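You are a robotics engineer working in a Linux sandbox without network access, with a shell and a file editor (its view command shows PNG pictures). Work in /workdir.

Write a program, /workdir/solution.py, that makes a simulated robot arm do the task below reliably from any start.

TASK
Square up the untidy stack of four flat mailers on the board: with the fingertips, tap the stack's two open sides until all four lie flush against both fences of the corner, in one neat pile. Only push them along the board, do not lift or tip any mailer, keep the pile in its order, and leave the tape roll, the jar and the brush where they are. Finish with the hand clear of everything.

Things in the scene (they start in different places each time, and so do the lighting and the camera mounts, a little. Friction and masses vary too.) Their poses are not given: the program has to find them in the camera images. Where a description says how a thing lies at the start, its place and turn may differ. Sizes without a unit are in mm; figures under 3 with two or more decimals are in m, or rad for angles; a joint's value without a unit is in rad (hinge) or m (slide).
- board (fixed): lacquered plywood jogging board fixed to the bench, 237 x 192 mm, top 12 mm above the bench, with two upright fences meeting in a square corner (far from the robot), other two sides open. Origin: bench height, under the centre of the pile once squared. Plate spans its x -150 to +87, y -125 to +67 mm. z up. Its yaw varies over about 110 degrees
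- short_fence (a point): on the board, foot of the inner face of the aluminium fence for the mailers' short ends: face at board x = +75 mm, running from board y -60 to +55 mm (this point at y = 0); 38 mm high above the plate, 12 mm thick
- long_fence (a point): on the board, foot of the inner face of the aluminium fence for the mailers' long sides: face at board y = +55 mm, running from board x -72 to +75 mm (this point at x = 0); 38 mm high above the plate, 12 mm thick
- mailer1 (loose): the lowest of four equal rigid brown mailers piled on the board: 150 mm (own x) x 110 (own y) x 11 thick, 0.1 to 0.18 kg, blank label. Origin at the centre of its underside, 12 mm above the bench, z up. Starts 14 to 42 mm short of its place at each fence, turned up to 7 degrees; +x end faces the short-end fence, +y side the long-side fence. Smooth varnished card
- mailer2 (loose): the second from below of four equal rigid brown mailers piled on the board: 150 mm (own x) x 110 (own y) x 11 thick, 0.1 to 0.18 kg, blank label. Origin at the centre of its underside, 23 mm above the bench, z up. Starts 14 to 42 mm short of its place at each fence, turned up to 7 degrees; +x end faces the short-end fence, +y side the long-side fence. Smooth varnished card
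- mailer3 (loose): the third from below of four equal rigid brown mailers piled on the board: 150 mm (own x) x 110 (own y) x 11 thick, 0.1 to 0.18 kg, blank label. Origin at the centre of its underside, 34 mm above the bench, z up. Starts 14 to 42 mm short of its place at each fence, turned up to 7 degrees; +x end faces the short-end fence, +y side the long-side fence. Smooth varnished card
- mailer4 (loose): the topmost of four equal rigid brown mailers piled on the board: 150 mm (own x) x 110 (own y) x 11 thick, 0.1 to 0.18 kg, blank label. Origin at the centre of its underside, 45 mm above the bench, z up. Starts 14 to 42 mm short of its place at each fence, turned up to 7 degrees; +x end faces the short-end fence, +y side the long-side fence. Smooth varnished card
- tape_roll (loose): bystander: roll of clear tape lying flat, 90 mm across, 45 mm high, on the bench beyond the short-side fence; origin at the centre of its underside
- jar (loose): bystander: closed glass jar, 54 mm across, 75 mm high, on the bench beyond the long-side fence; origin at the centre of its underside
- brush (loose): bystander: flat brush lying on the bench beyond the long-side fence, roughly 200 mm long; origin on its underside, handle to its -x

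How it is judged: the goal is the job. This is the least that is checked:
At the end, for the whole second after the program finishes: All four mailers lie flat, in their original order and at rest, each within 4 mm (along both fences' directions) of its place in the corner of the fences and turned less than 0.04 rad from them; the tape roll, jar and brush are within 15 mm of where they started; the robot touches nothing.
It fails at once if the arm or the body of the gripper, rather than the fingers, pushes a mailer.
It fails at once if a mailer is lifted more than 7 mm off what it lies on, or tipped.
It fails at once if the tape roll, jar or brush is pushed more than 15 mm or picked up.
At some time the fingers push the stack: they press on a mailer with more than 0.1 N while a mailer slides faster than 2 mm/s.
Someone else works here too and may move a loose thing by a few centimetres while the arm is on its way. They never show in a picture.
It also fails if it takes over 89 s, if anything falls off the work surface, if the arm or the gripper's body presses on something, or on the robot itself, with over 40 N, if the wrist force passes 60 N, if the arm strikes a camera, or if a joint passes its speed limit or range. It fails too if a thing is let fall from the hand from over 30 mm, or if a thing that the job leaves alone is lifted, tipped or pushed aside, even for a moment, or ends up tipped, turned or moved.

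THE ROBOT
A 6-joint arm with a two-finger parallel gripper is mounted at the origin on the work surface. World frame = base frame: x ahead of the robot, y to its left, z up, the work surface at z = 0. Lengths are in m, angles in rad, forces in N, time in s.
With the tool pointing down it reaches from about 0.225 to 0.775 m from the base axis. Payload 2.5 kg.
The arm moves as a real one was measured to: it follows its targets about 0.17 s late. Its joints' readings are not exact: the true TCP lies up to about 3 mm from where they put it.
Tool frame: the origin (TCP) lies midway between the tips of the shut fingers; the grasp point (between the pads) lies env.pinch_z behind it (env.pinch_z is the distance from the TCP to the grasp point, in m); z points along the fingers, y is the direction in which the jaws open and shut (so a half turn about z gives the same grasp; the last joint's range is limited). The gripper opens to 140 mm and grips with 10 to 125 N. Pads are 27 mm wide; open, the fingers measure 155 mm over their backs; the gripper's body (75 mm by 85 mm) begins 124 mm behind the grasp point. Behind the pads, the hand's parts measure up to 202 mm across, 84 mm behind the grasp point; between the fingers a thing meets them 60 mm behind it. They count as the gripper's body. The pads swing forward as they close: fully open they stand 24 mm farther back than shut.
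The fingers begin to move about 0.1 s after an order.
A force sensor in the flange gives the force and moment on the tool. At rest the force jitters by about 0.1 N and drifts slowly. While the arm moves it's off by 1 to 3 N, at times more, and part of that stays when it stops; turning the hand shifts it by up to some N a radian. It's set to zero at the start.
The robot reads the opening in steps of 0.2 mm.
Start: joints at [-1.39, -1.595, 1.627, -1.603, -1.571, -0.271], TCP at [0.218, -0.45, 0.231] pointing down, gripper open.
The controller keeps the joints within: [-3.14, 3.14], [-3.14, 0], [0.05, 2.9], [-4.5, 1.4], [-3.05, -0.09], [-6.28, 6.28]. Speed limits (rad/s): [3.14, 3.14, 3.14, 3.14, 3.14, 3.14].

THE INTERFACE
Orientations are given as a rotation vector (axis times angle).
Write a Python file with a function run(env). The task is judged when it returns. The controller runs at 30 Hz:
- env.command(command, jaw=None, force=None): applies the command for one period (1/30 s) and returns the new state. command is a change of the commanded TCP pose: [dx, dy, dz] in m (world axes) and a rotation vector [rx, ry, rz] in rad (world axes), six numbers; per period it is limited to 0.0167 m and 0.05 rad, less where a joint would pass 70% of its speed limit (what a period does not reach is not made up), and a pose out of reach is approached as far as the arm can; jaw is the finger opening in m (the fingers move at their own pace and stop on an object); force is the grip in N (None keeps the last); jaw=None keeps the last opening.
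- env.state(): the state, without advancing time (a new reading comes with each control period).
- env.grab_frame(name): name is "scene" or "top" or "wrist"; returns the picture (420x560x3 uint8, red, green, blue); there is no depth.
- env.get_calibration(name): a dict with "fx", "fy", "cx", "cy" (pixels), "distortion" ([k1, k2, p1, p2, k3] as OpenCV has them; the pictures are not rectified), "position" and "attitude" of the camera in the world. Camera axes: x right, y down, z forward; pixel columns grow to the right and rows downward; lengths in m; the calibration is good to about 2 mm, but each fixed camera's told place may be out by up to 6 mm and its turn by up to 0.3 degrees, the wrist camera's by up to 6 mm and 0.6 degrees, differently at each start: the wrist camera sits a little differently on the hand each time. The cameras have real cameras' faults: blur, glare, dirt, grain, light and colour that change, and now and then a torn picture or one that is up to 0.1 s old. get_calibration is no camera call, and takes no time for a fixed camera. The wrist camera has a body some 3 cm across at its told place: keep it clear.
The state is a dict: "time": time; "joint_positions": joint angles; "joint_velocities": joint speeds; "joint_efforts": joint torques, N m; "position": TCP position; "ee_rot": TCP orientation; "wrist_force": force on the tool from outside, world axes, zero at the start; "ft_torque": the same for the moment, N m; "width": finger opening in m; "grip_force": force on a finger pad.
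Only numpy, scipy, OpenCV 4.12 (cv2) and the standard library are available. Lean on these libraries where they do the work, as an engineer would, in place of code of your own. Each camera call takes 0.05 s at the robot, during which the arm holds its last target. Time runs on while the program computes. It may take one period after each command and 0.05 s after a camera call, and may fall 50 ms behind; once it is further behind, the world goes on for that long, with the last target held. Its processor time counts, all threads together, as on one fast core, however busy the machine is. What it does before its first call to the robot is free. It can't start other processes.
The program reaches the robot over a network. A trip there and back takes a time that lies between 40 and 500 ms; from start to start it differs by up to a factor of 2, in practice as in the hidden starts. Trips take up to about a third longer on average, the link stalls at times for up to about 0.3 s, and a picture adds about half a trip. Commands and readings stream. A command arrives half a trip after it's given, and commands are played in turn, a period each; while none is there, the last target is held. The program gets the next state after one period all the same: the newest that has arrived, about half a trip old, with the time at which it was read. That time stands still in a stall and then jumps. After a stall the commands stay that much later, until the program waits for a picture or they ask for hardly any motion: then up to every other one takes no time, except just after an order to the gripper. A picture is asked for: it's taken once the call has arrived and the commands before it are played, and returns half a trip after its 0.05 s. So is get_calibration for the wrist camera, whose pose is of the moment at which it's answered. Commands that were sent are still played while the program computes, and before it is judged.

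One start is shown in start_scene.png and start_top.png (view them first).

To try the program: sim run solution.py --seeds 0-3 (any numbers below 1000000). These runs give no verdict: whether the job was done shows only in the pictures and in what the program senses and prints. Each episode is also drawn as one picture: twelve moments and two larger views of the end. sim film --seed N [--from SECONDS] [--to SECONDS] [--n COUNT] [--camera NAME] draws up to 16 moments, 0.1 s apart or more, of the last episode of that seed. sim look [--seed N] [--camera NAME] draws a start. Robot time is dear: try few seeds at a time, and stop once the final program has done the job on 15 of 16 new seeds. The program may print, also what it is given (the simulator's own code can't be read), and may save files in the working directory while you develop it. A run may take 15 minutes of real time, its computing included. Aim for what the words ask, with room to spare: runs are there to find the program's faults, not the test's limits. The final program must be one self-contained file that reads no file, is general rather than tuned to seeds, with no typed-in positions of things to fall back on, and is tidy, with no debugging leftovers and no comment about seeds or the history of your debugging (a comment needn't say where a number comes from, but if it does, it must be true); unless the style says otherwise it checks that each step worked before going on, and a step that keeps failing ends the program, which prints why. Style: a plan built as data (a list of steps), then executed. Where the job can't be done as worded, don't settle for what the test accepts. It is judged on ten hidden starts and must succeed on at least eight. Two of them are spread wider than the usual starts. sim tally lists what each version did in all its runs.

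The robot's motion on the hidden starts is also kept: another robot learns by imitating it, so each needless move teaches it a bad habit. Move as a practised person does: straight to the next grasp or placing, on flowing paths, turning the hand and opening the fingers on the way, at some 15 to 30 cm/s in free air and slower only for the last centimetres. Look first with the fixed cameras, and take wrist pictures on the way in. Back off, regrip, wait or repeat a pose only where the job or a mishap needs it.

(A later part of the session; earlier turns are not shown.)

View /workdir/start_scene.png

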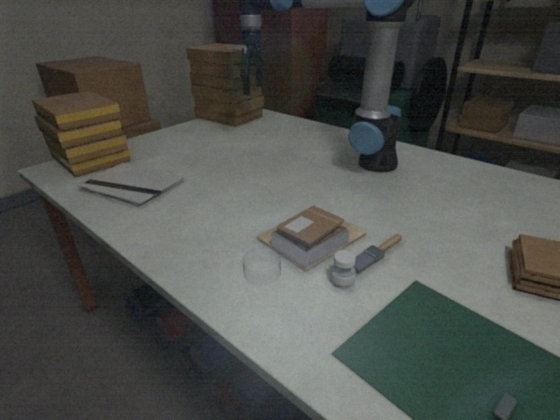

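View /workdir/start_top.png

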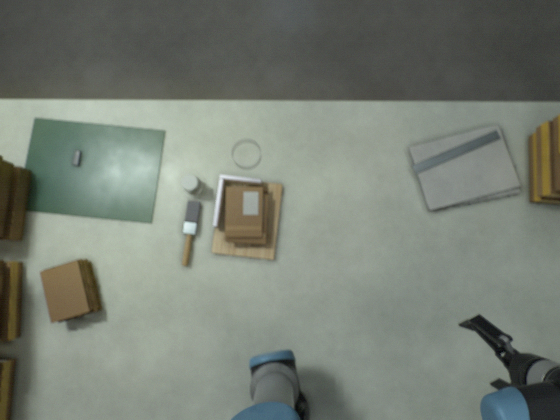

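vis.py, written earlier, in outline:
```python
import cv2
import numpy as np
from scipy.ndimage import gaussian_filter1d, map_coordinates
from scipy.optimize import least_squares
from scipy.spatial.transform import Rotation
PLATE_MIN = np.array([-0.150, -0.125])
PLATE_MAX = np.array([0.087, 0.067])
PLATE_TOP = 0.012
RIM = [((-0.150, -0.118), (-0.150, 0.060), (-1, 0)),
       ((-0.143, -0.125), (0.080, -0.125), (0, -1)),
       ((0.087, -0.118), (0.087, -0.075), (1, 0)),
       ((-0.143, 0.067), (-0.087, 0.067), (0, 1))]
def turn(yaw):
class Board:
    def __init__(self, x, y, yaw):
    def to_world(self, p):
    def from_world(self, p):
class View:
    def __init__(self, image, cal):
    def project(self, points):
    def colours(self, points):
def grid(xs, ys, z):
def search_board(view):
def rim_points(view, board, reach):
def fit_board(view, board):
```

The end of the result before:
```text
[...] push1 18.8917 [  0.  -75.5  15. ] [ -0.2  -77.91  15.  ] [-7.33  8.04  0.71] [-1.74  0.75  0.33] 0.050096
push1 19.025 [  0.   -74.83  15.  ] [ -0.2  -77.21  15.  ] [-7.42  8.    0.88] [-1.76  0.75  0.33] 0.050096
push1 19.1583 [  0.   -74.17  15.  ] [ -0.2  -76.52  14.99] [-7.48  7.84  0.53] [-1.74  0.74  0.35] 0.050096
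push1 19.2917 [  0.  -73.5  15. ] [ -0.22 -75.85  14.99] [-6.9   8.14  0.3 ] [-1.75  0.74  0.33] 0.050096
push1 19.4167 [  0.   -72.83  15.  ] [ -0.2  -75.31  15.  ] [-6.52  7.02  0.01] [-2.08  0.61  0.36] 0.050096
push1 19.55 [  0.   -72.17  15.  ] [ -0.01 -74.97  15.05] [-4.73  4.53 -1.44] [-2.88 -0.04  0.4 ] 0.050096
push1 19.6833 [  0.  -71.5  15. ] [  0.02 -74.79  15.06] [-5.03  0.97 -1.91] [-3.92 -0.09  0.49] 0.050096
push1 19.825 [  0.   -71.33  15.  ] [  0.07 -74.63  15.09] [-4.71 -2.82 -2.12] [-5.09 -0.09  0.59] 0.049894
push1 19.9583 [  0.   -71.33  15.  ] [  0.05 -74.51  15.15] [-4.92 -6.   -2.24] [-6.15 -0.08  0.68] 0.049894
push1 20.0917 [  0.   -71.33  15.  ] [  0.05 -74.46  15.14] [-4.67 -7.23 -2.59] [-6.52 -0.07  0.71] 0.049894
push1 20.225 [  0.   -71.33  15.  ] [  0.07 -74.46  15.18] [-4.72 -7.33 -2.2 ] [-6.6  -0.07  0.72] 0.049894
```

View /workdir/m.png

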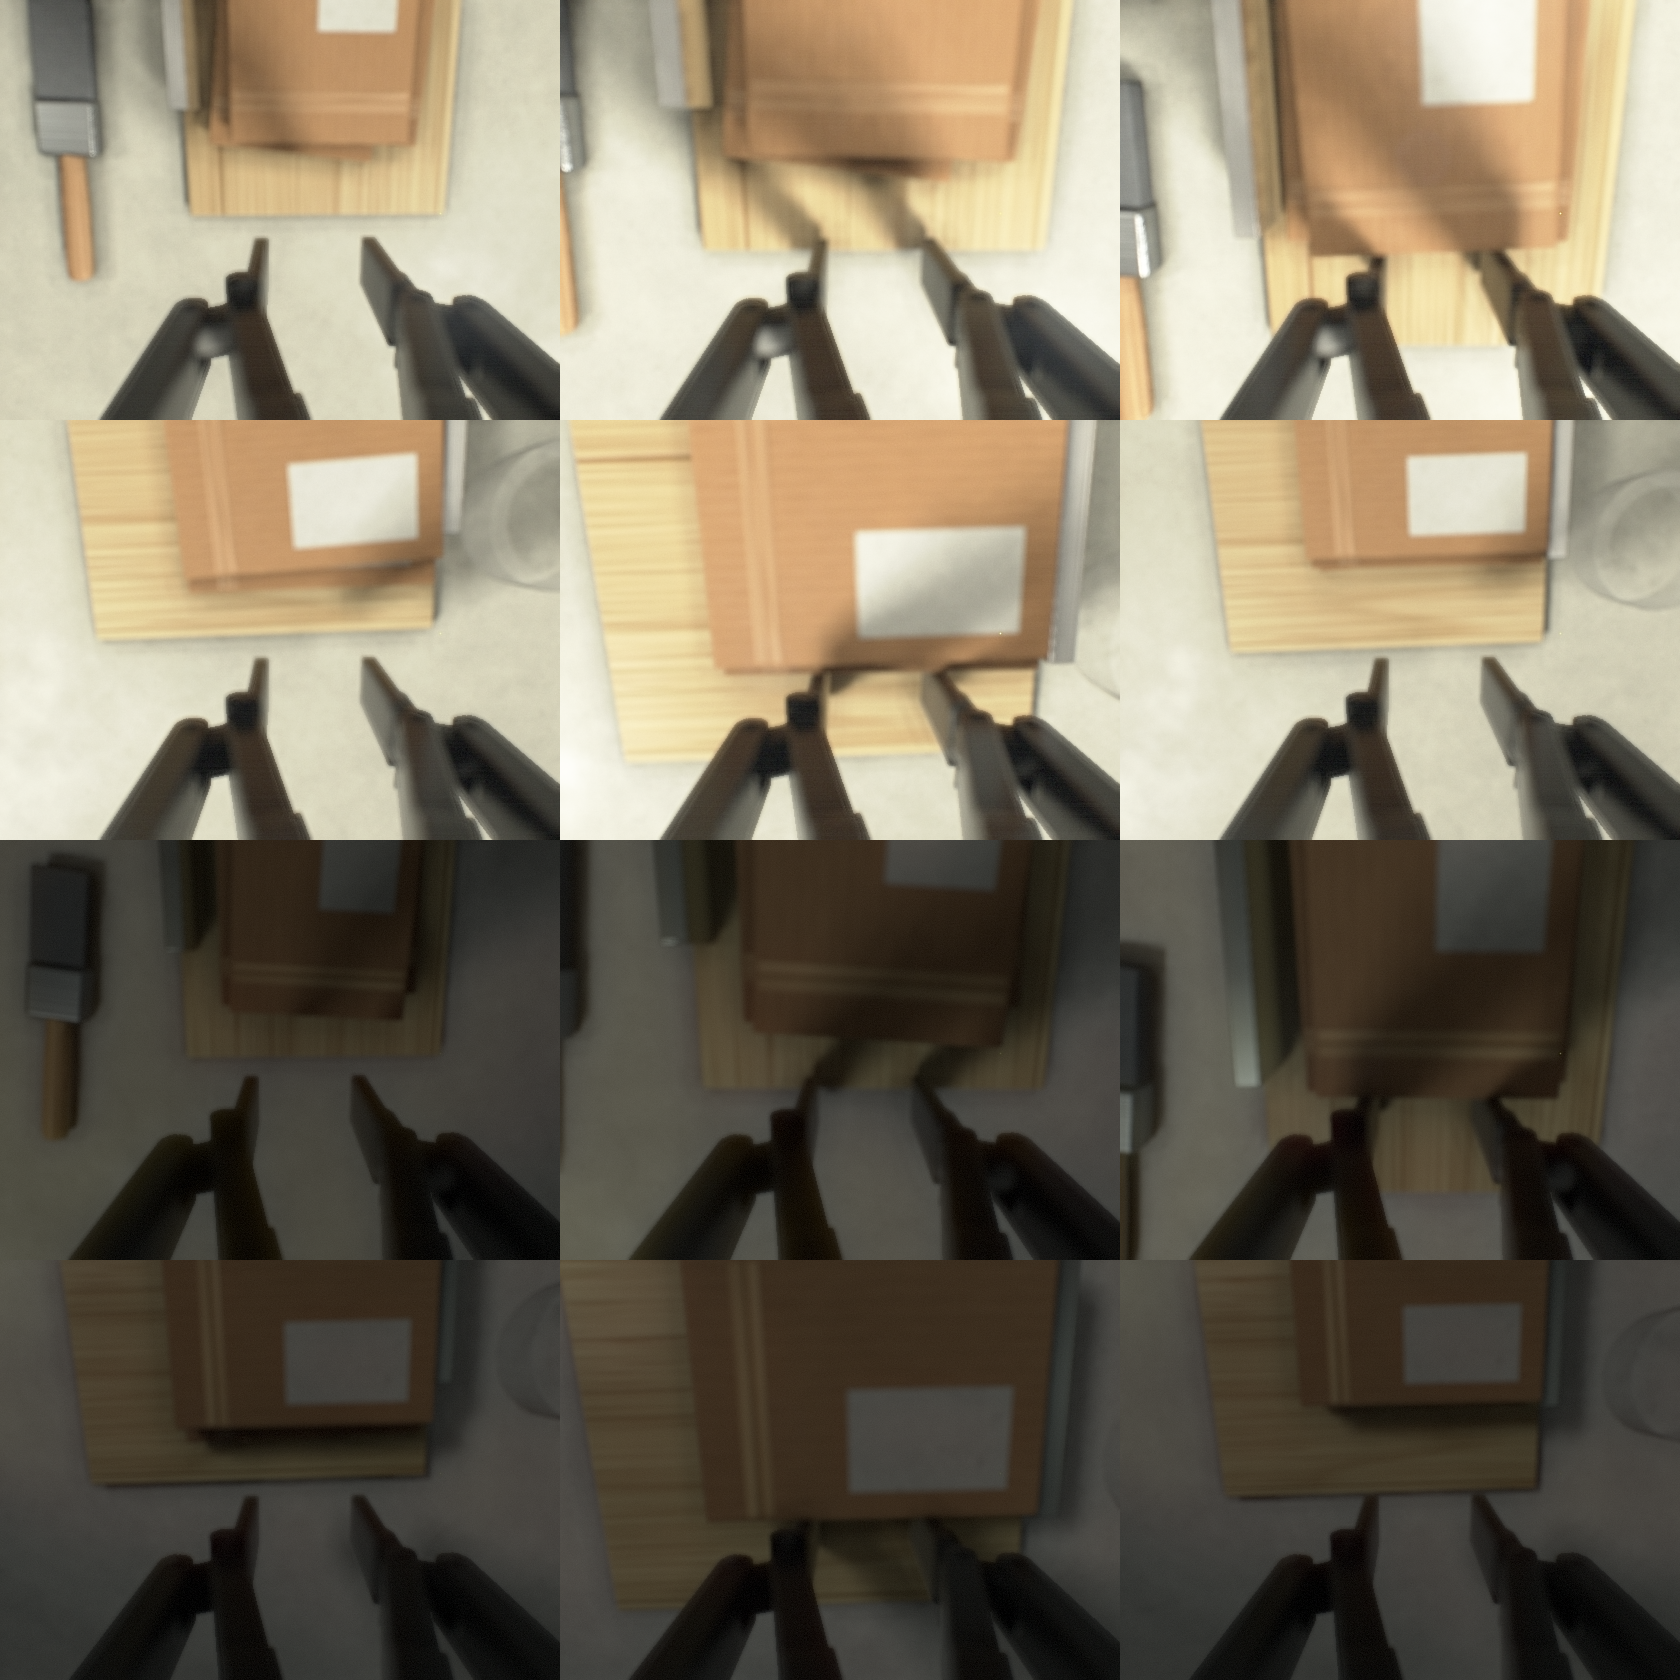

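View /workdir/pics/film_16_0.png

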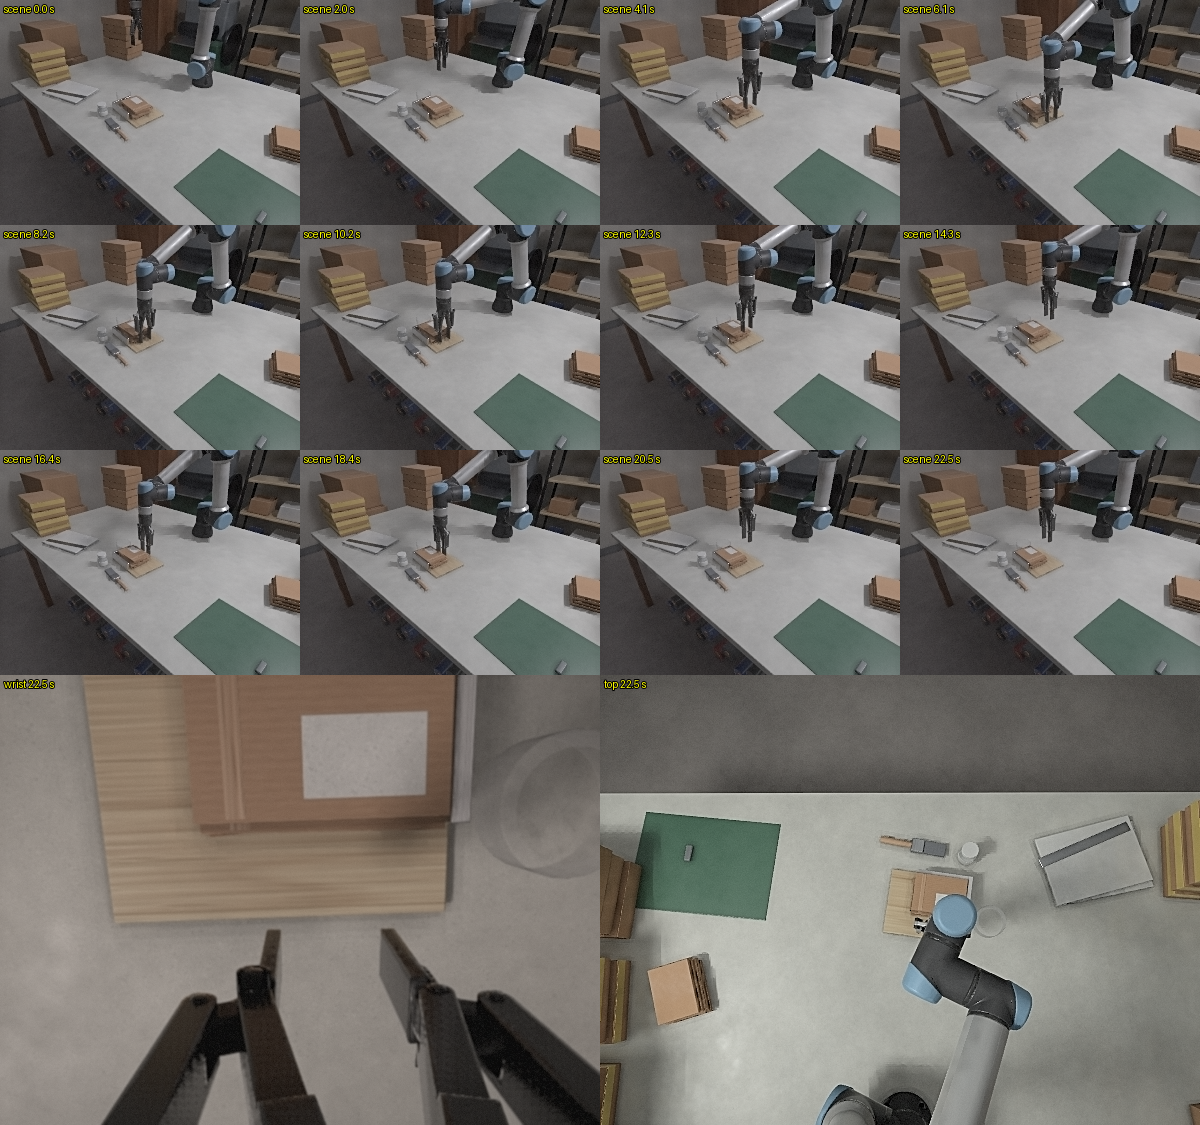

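```bash
cd /workdir; cat > t3.py <<'E'
from vis import *
import pickle
np.set_printoptions(precision=2,suppress=True,linewidth=200)
I=[]
for f in ('p620','p593'):
    D=pickle.load(open(f'data/{f}.pkl','rb')); b=Board(*D['b'])
    W=[(View(*x),s) for n,x,s in D['pics'] if n=='wrist']
    obs=[]
    for v,s in W:
        r=fit_board(v,b); print(b.from_world(r[0].origin)*1e3,(r[0].yaw-b.yaw)*1e3,r[1],r[2]*1e3)
        F=r[4]; ray=(F[:,:3]-v.position)@v.axes; obs.append((v,ray,F[:,2],F[:,3].astype(int)))
    def res(p):
        B=Board(*p[:3]); o=[]
        for v,ray,z,side in obs:
            pos=v.position+v.axes@p[3:6]; d=ray@(v.axes@Rotation.from_rotvec(p[6:9]).as_matrix()).T
            P=pos+d*((z-pos[2])/d[:,2])[:,None]
            o.append(((B.from_world(P)[:,:2]-np.array([r[0] for r in RIM])[side])*np.array([r[2] for r in RIM])[side]).sum(1))
        return np.concatenate(o)
    r=least_squares(res,[*b.pose,0,0,0,0,0,0],loss='soft_l1',f_scale=.001);r=least_squares(res,r.x,loss='cauchy',f_scale=.0004);p=r.x
    B=Board(*p[:3]);print('BA',b.from_world(B.origin)*1e3,(B.yaw-b.yaw)*1e3,(B.yaw-D['btop'][2])*1e3,p[3:]*1e3,np.median(abs(r.fun))*1e3)
    for k in (3,5):
        v,s=W[k]; v.position=v.position+v.axes@p[3:6]; v.axes=v.axes@Rotation.from_rotvec(p[6:9]).as_matrix()
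        print('cam',B.from_world(v.position)*1e3)
        Rt=Rotation.from_rotvec(s['ee_rot'])
        print(v.project(s['position']+Rt.apply([[.0135,-.025,-.002],[.0135,.025,-.002]])))
        P=grid(np.arange(-.11,.10,.00025),np.arange(-.02,-.13,-.00025),.056)
        im=np.nan_to_num(v.colours(B.to_world(P)));im=(im*255/im.max()).astype(np.uint8)[...,::-1].copy()
        cv2.rectangle(im,(140,-5),(740,140),(0,255,0)); I.append(im)
    im=v.image[215:325,200:410,::-1]; I.append(cv2.resize(((im/im.max())**.6*255).astype(np.uint8),None,fx=4,fy=4,interpolation=cv2.INTER_CUBIC))
cv2.imwrite('m.png',np.hstack([np.vstack(I[:3]),np.vstack(I[3:])]))
E
python3 t3.py; sim film --seed 0 --from 16 --to 19.5 --n 4 --camera scene
```

View /workdir/m.png

```text
[-0.   -0.01  0.  ] -0.08858278718992807 [89 70  0 27] -0.1351242507598181
[ 0.17 -0.71  0.  ] -0.5778377393657053 [69 60  0 27] -0.23588660874472478
[ 0.75 -0.93  0.  ] 1.5231935946486974 [38 79  0 27] -0.016849147313143627
[ 2.01 -4.47  0.  ] 3.6118562635731877 [ 68 111  21   0] -0.45386010749286926
[ 3.32 -3.18  0.  ] 1.833274239613214 [64 53 14  0] 0.1402486516532633
[ 2.46 -4.3   0.  ] 2.5009603760901555 [ 77 111  21   0] -0.02919477956661714
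BA [ 3.34 -1.13  0.  ] -9.177968165567929 -2.5325450949231776 [-2.46 -0.6  -0.71  7.93  5.85 10.2 ] 0.1428984442263942
cam [-16.63 -56.31 304.89]
(array([267.62, 359.91], dtype=float32), array([234.09, 233.14], dtype=float32))
cam [-16.77 -41.31 324.88]
(array([267.62, 359.9 ], dtype=float32), array([234.07, 233.13], dtype=float32))
[-0.01  0.05  0.  ] 0.26761501162682333 [89 71  0 27] -0.4791177151076744
[ 0.43 -0.54  0.  ] -2.3591556172107704 [74 60  0 23] -1.0181386912462527
[ 1.09 -0.94  0.  ] -0.8736015551133042 [47 81  0 20] -0.7123245443070942
[-2.37 -8.8   0.  ] 0.3168639126542583 [ 69 111  14   0] -0.5979848661274486
[-1.72 -7.3   0.  ] -0.06778858328776449 [54 52 12  0] -0.6745967686412843
[-2.12 -8.68  0.  ] -3.377318370738541 [79 97 21  0] -0.24946304484327722
BA [ 3.07 -6.22  0.  ] -11.244069209018063 -0.04399253566055028 [ 3.63  0.31 -2.14  8.2   2.15 10.16] 0.2129023078606962
cam [-10.22 -51.91 306.5 ]
(array([258.06, 349.85], dtype=float32), array([232.53, 231.61], dtype=float32))
cam [-10.39 -36.91 326.49]
(array([258.07, 349.86], dtype=float32), array([232.49, 231.57], dtype=float32))
picture: /workdir/pics/part_0_0.png
Traceback (most recent call last):
  File "/workdir/t3.py", line 30, in <module>
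    cv2.imwrite('m.png',np.hstack([np.vstack(I[:3]),np.vstack(I[3:])]))
                                   ~~~~~~~~~^^^^^^^
ValueError: all the input array dimensions except for the concatenation axis must match exactly, but along dimension 1, the array at index 0 has size 841 and the array at index 2 has size 840
```

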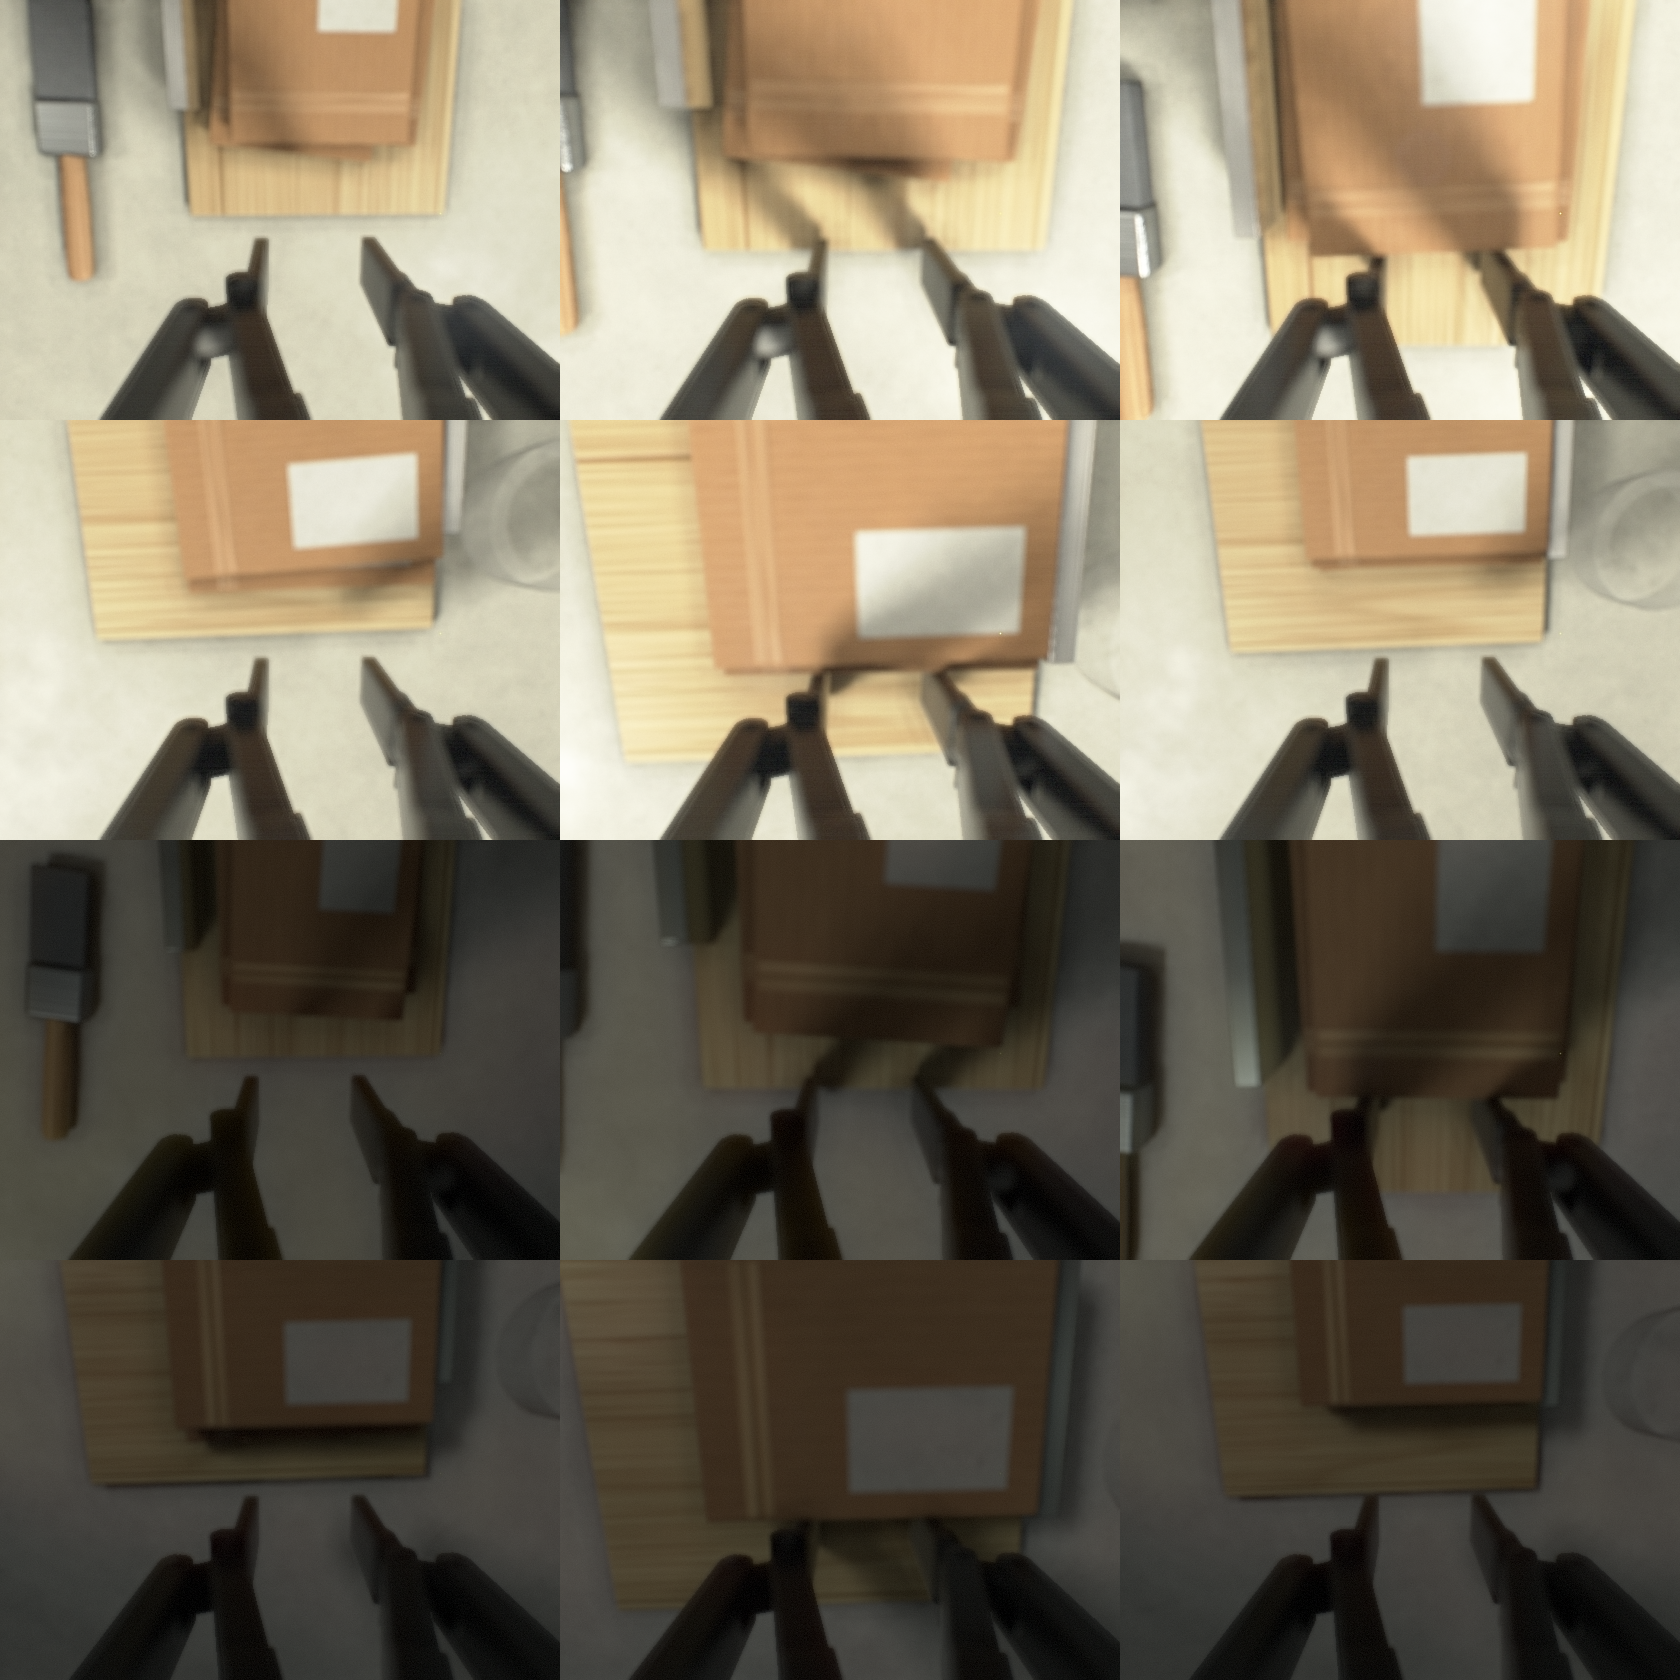

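```bash
cd /workdir; sed -i 's/I.append(im)/I.append(im[:440,:840])/' t3.py; python3 t3.py >/dev/null
```

View /workdir/m.png

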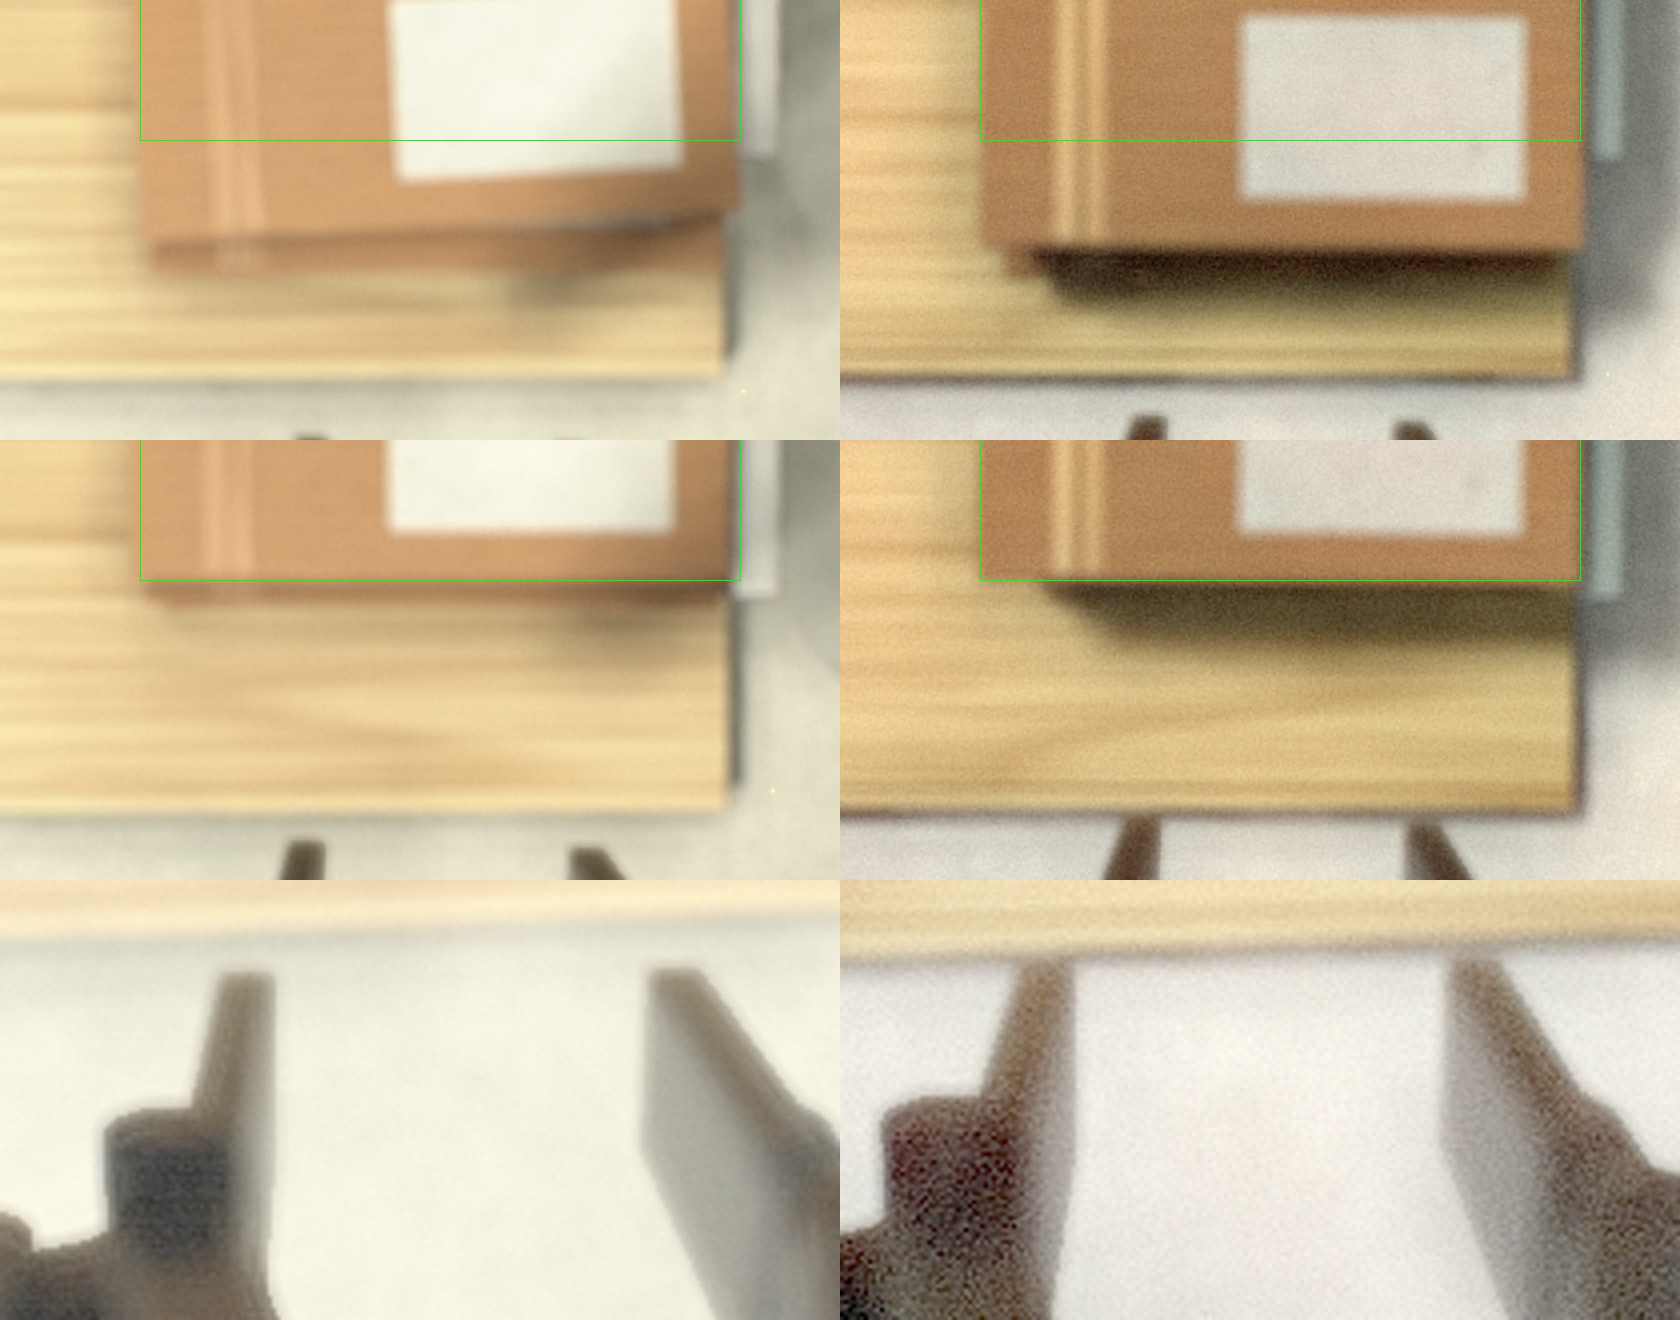

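```bash
cd /workdir; sim film --seed 0 --from 6.8 --to 12.4 --n 12 --camera wrist; cp pics/part_0_*.png /tmp/; sim film --seed 0 --from 15 --to 21 --n 12 --camera wrist; ls -t pics | head -3; python3 - <<'E'
import pickle,cv2,numpy as np
I=[]
for f in ('p620','p593'):
    D=pickle.load(open(f'data/{f}.pkl','rb'))
    W=[x[0][...,::-1] for n,x,s in D['pics'] if n=='wrist']
    for k in (2,4):
        im=W[k][190:310,130:510]; I.append(cv2.resize(((im/im.max())**.7*255).astype(np.uint8),None,fx=3,fy=3,interpolation=cv2.INTER_CUBIC))
cv2.imwrite('m.png',np.vstack(I))
E
```

View /workdir/m.png

```text
picture: /workdir/pics/part_1_0.png
picture: /workdir/pics/part_2_0.png
part_2_0.png
part_1_0.png
part_0_0.png
```

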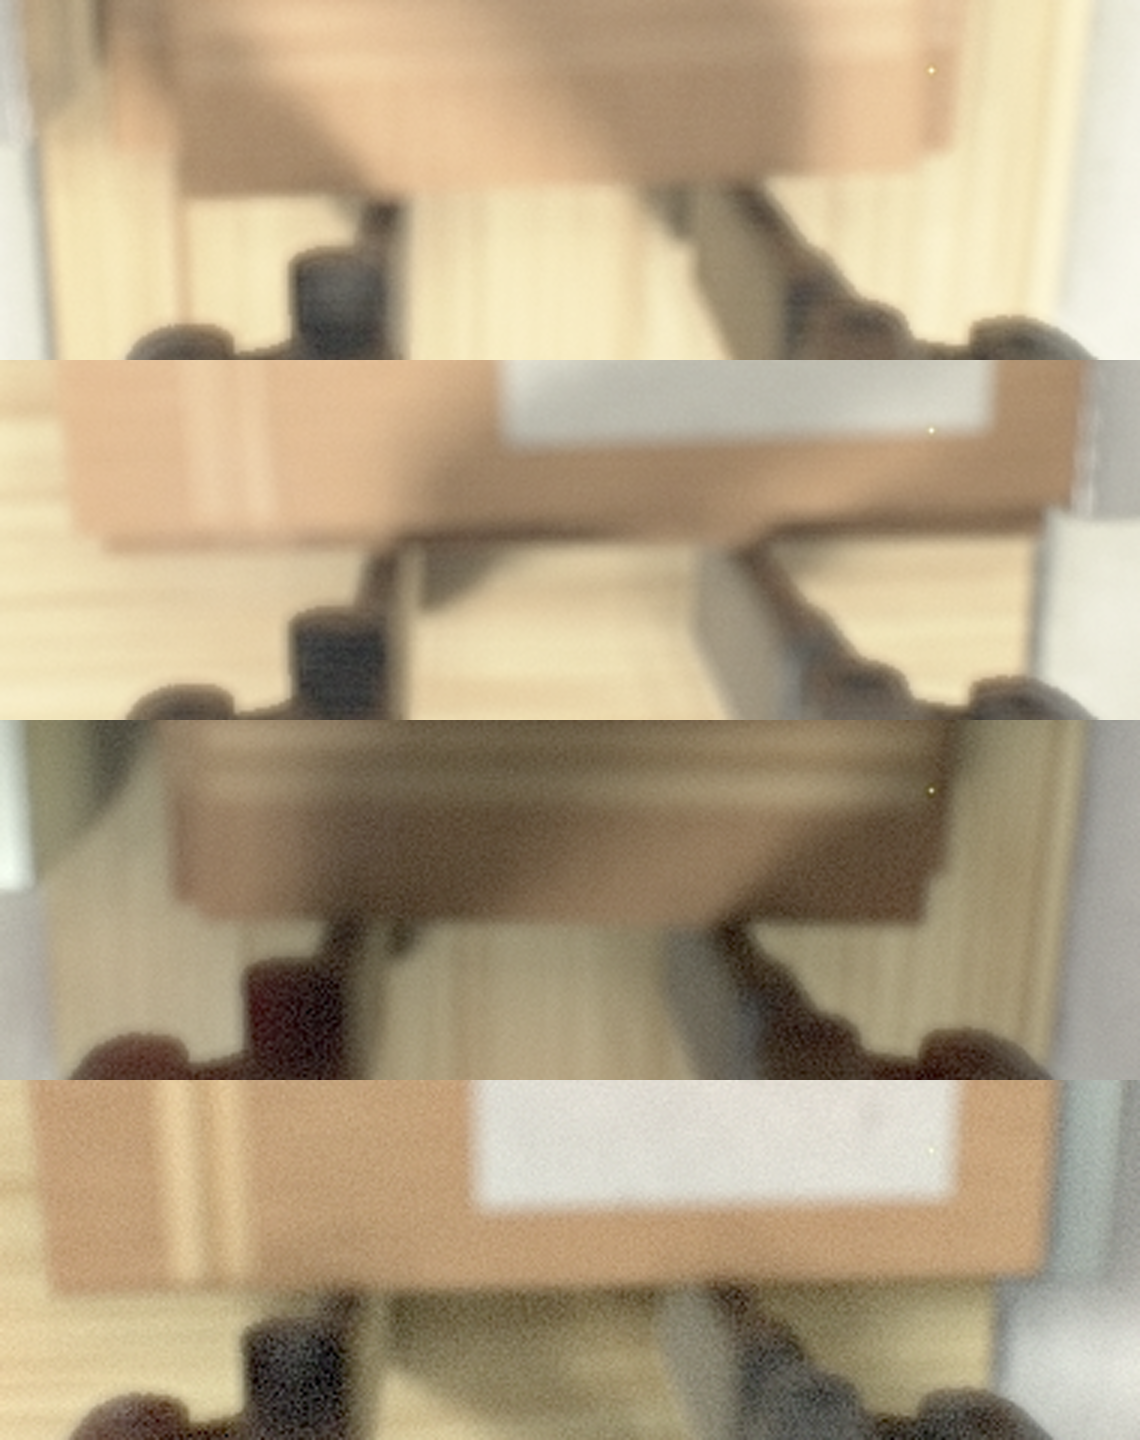

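View /workdir/pics/part_1_0.png

View /workdir/pics/part_2_0.png

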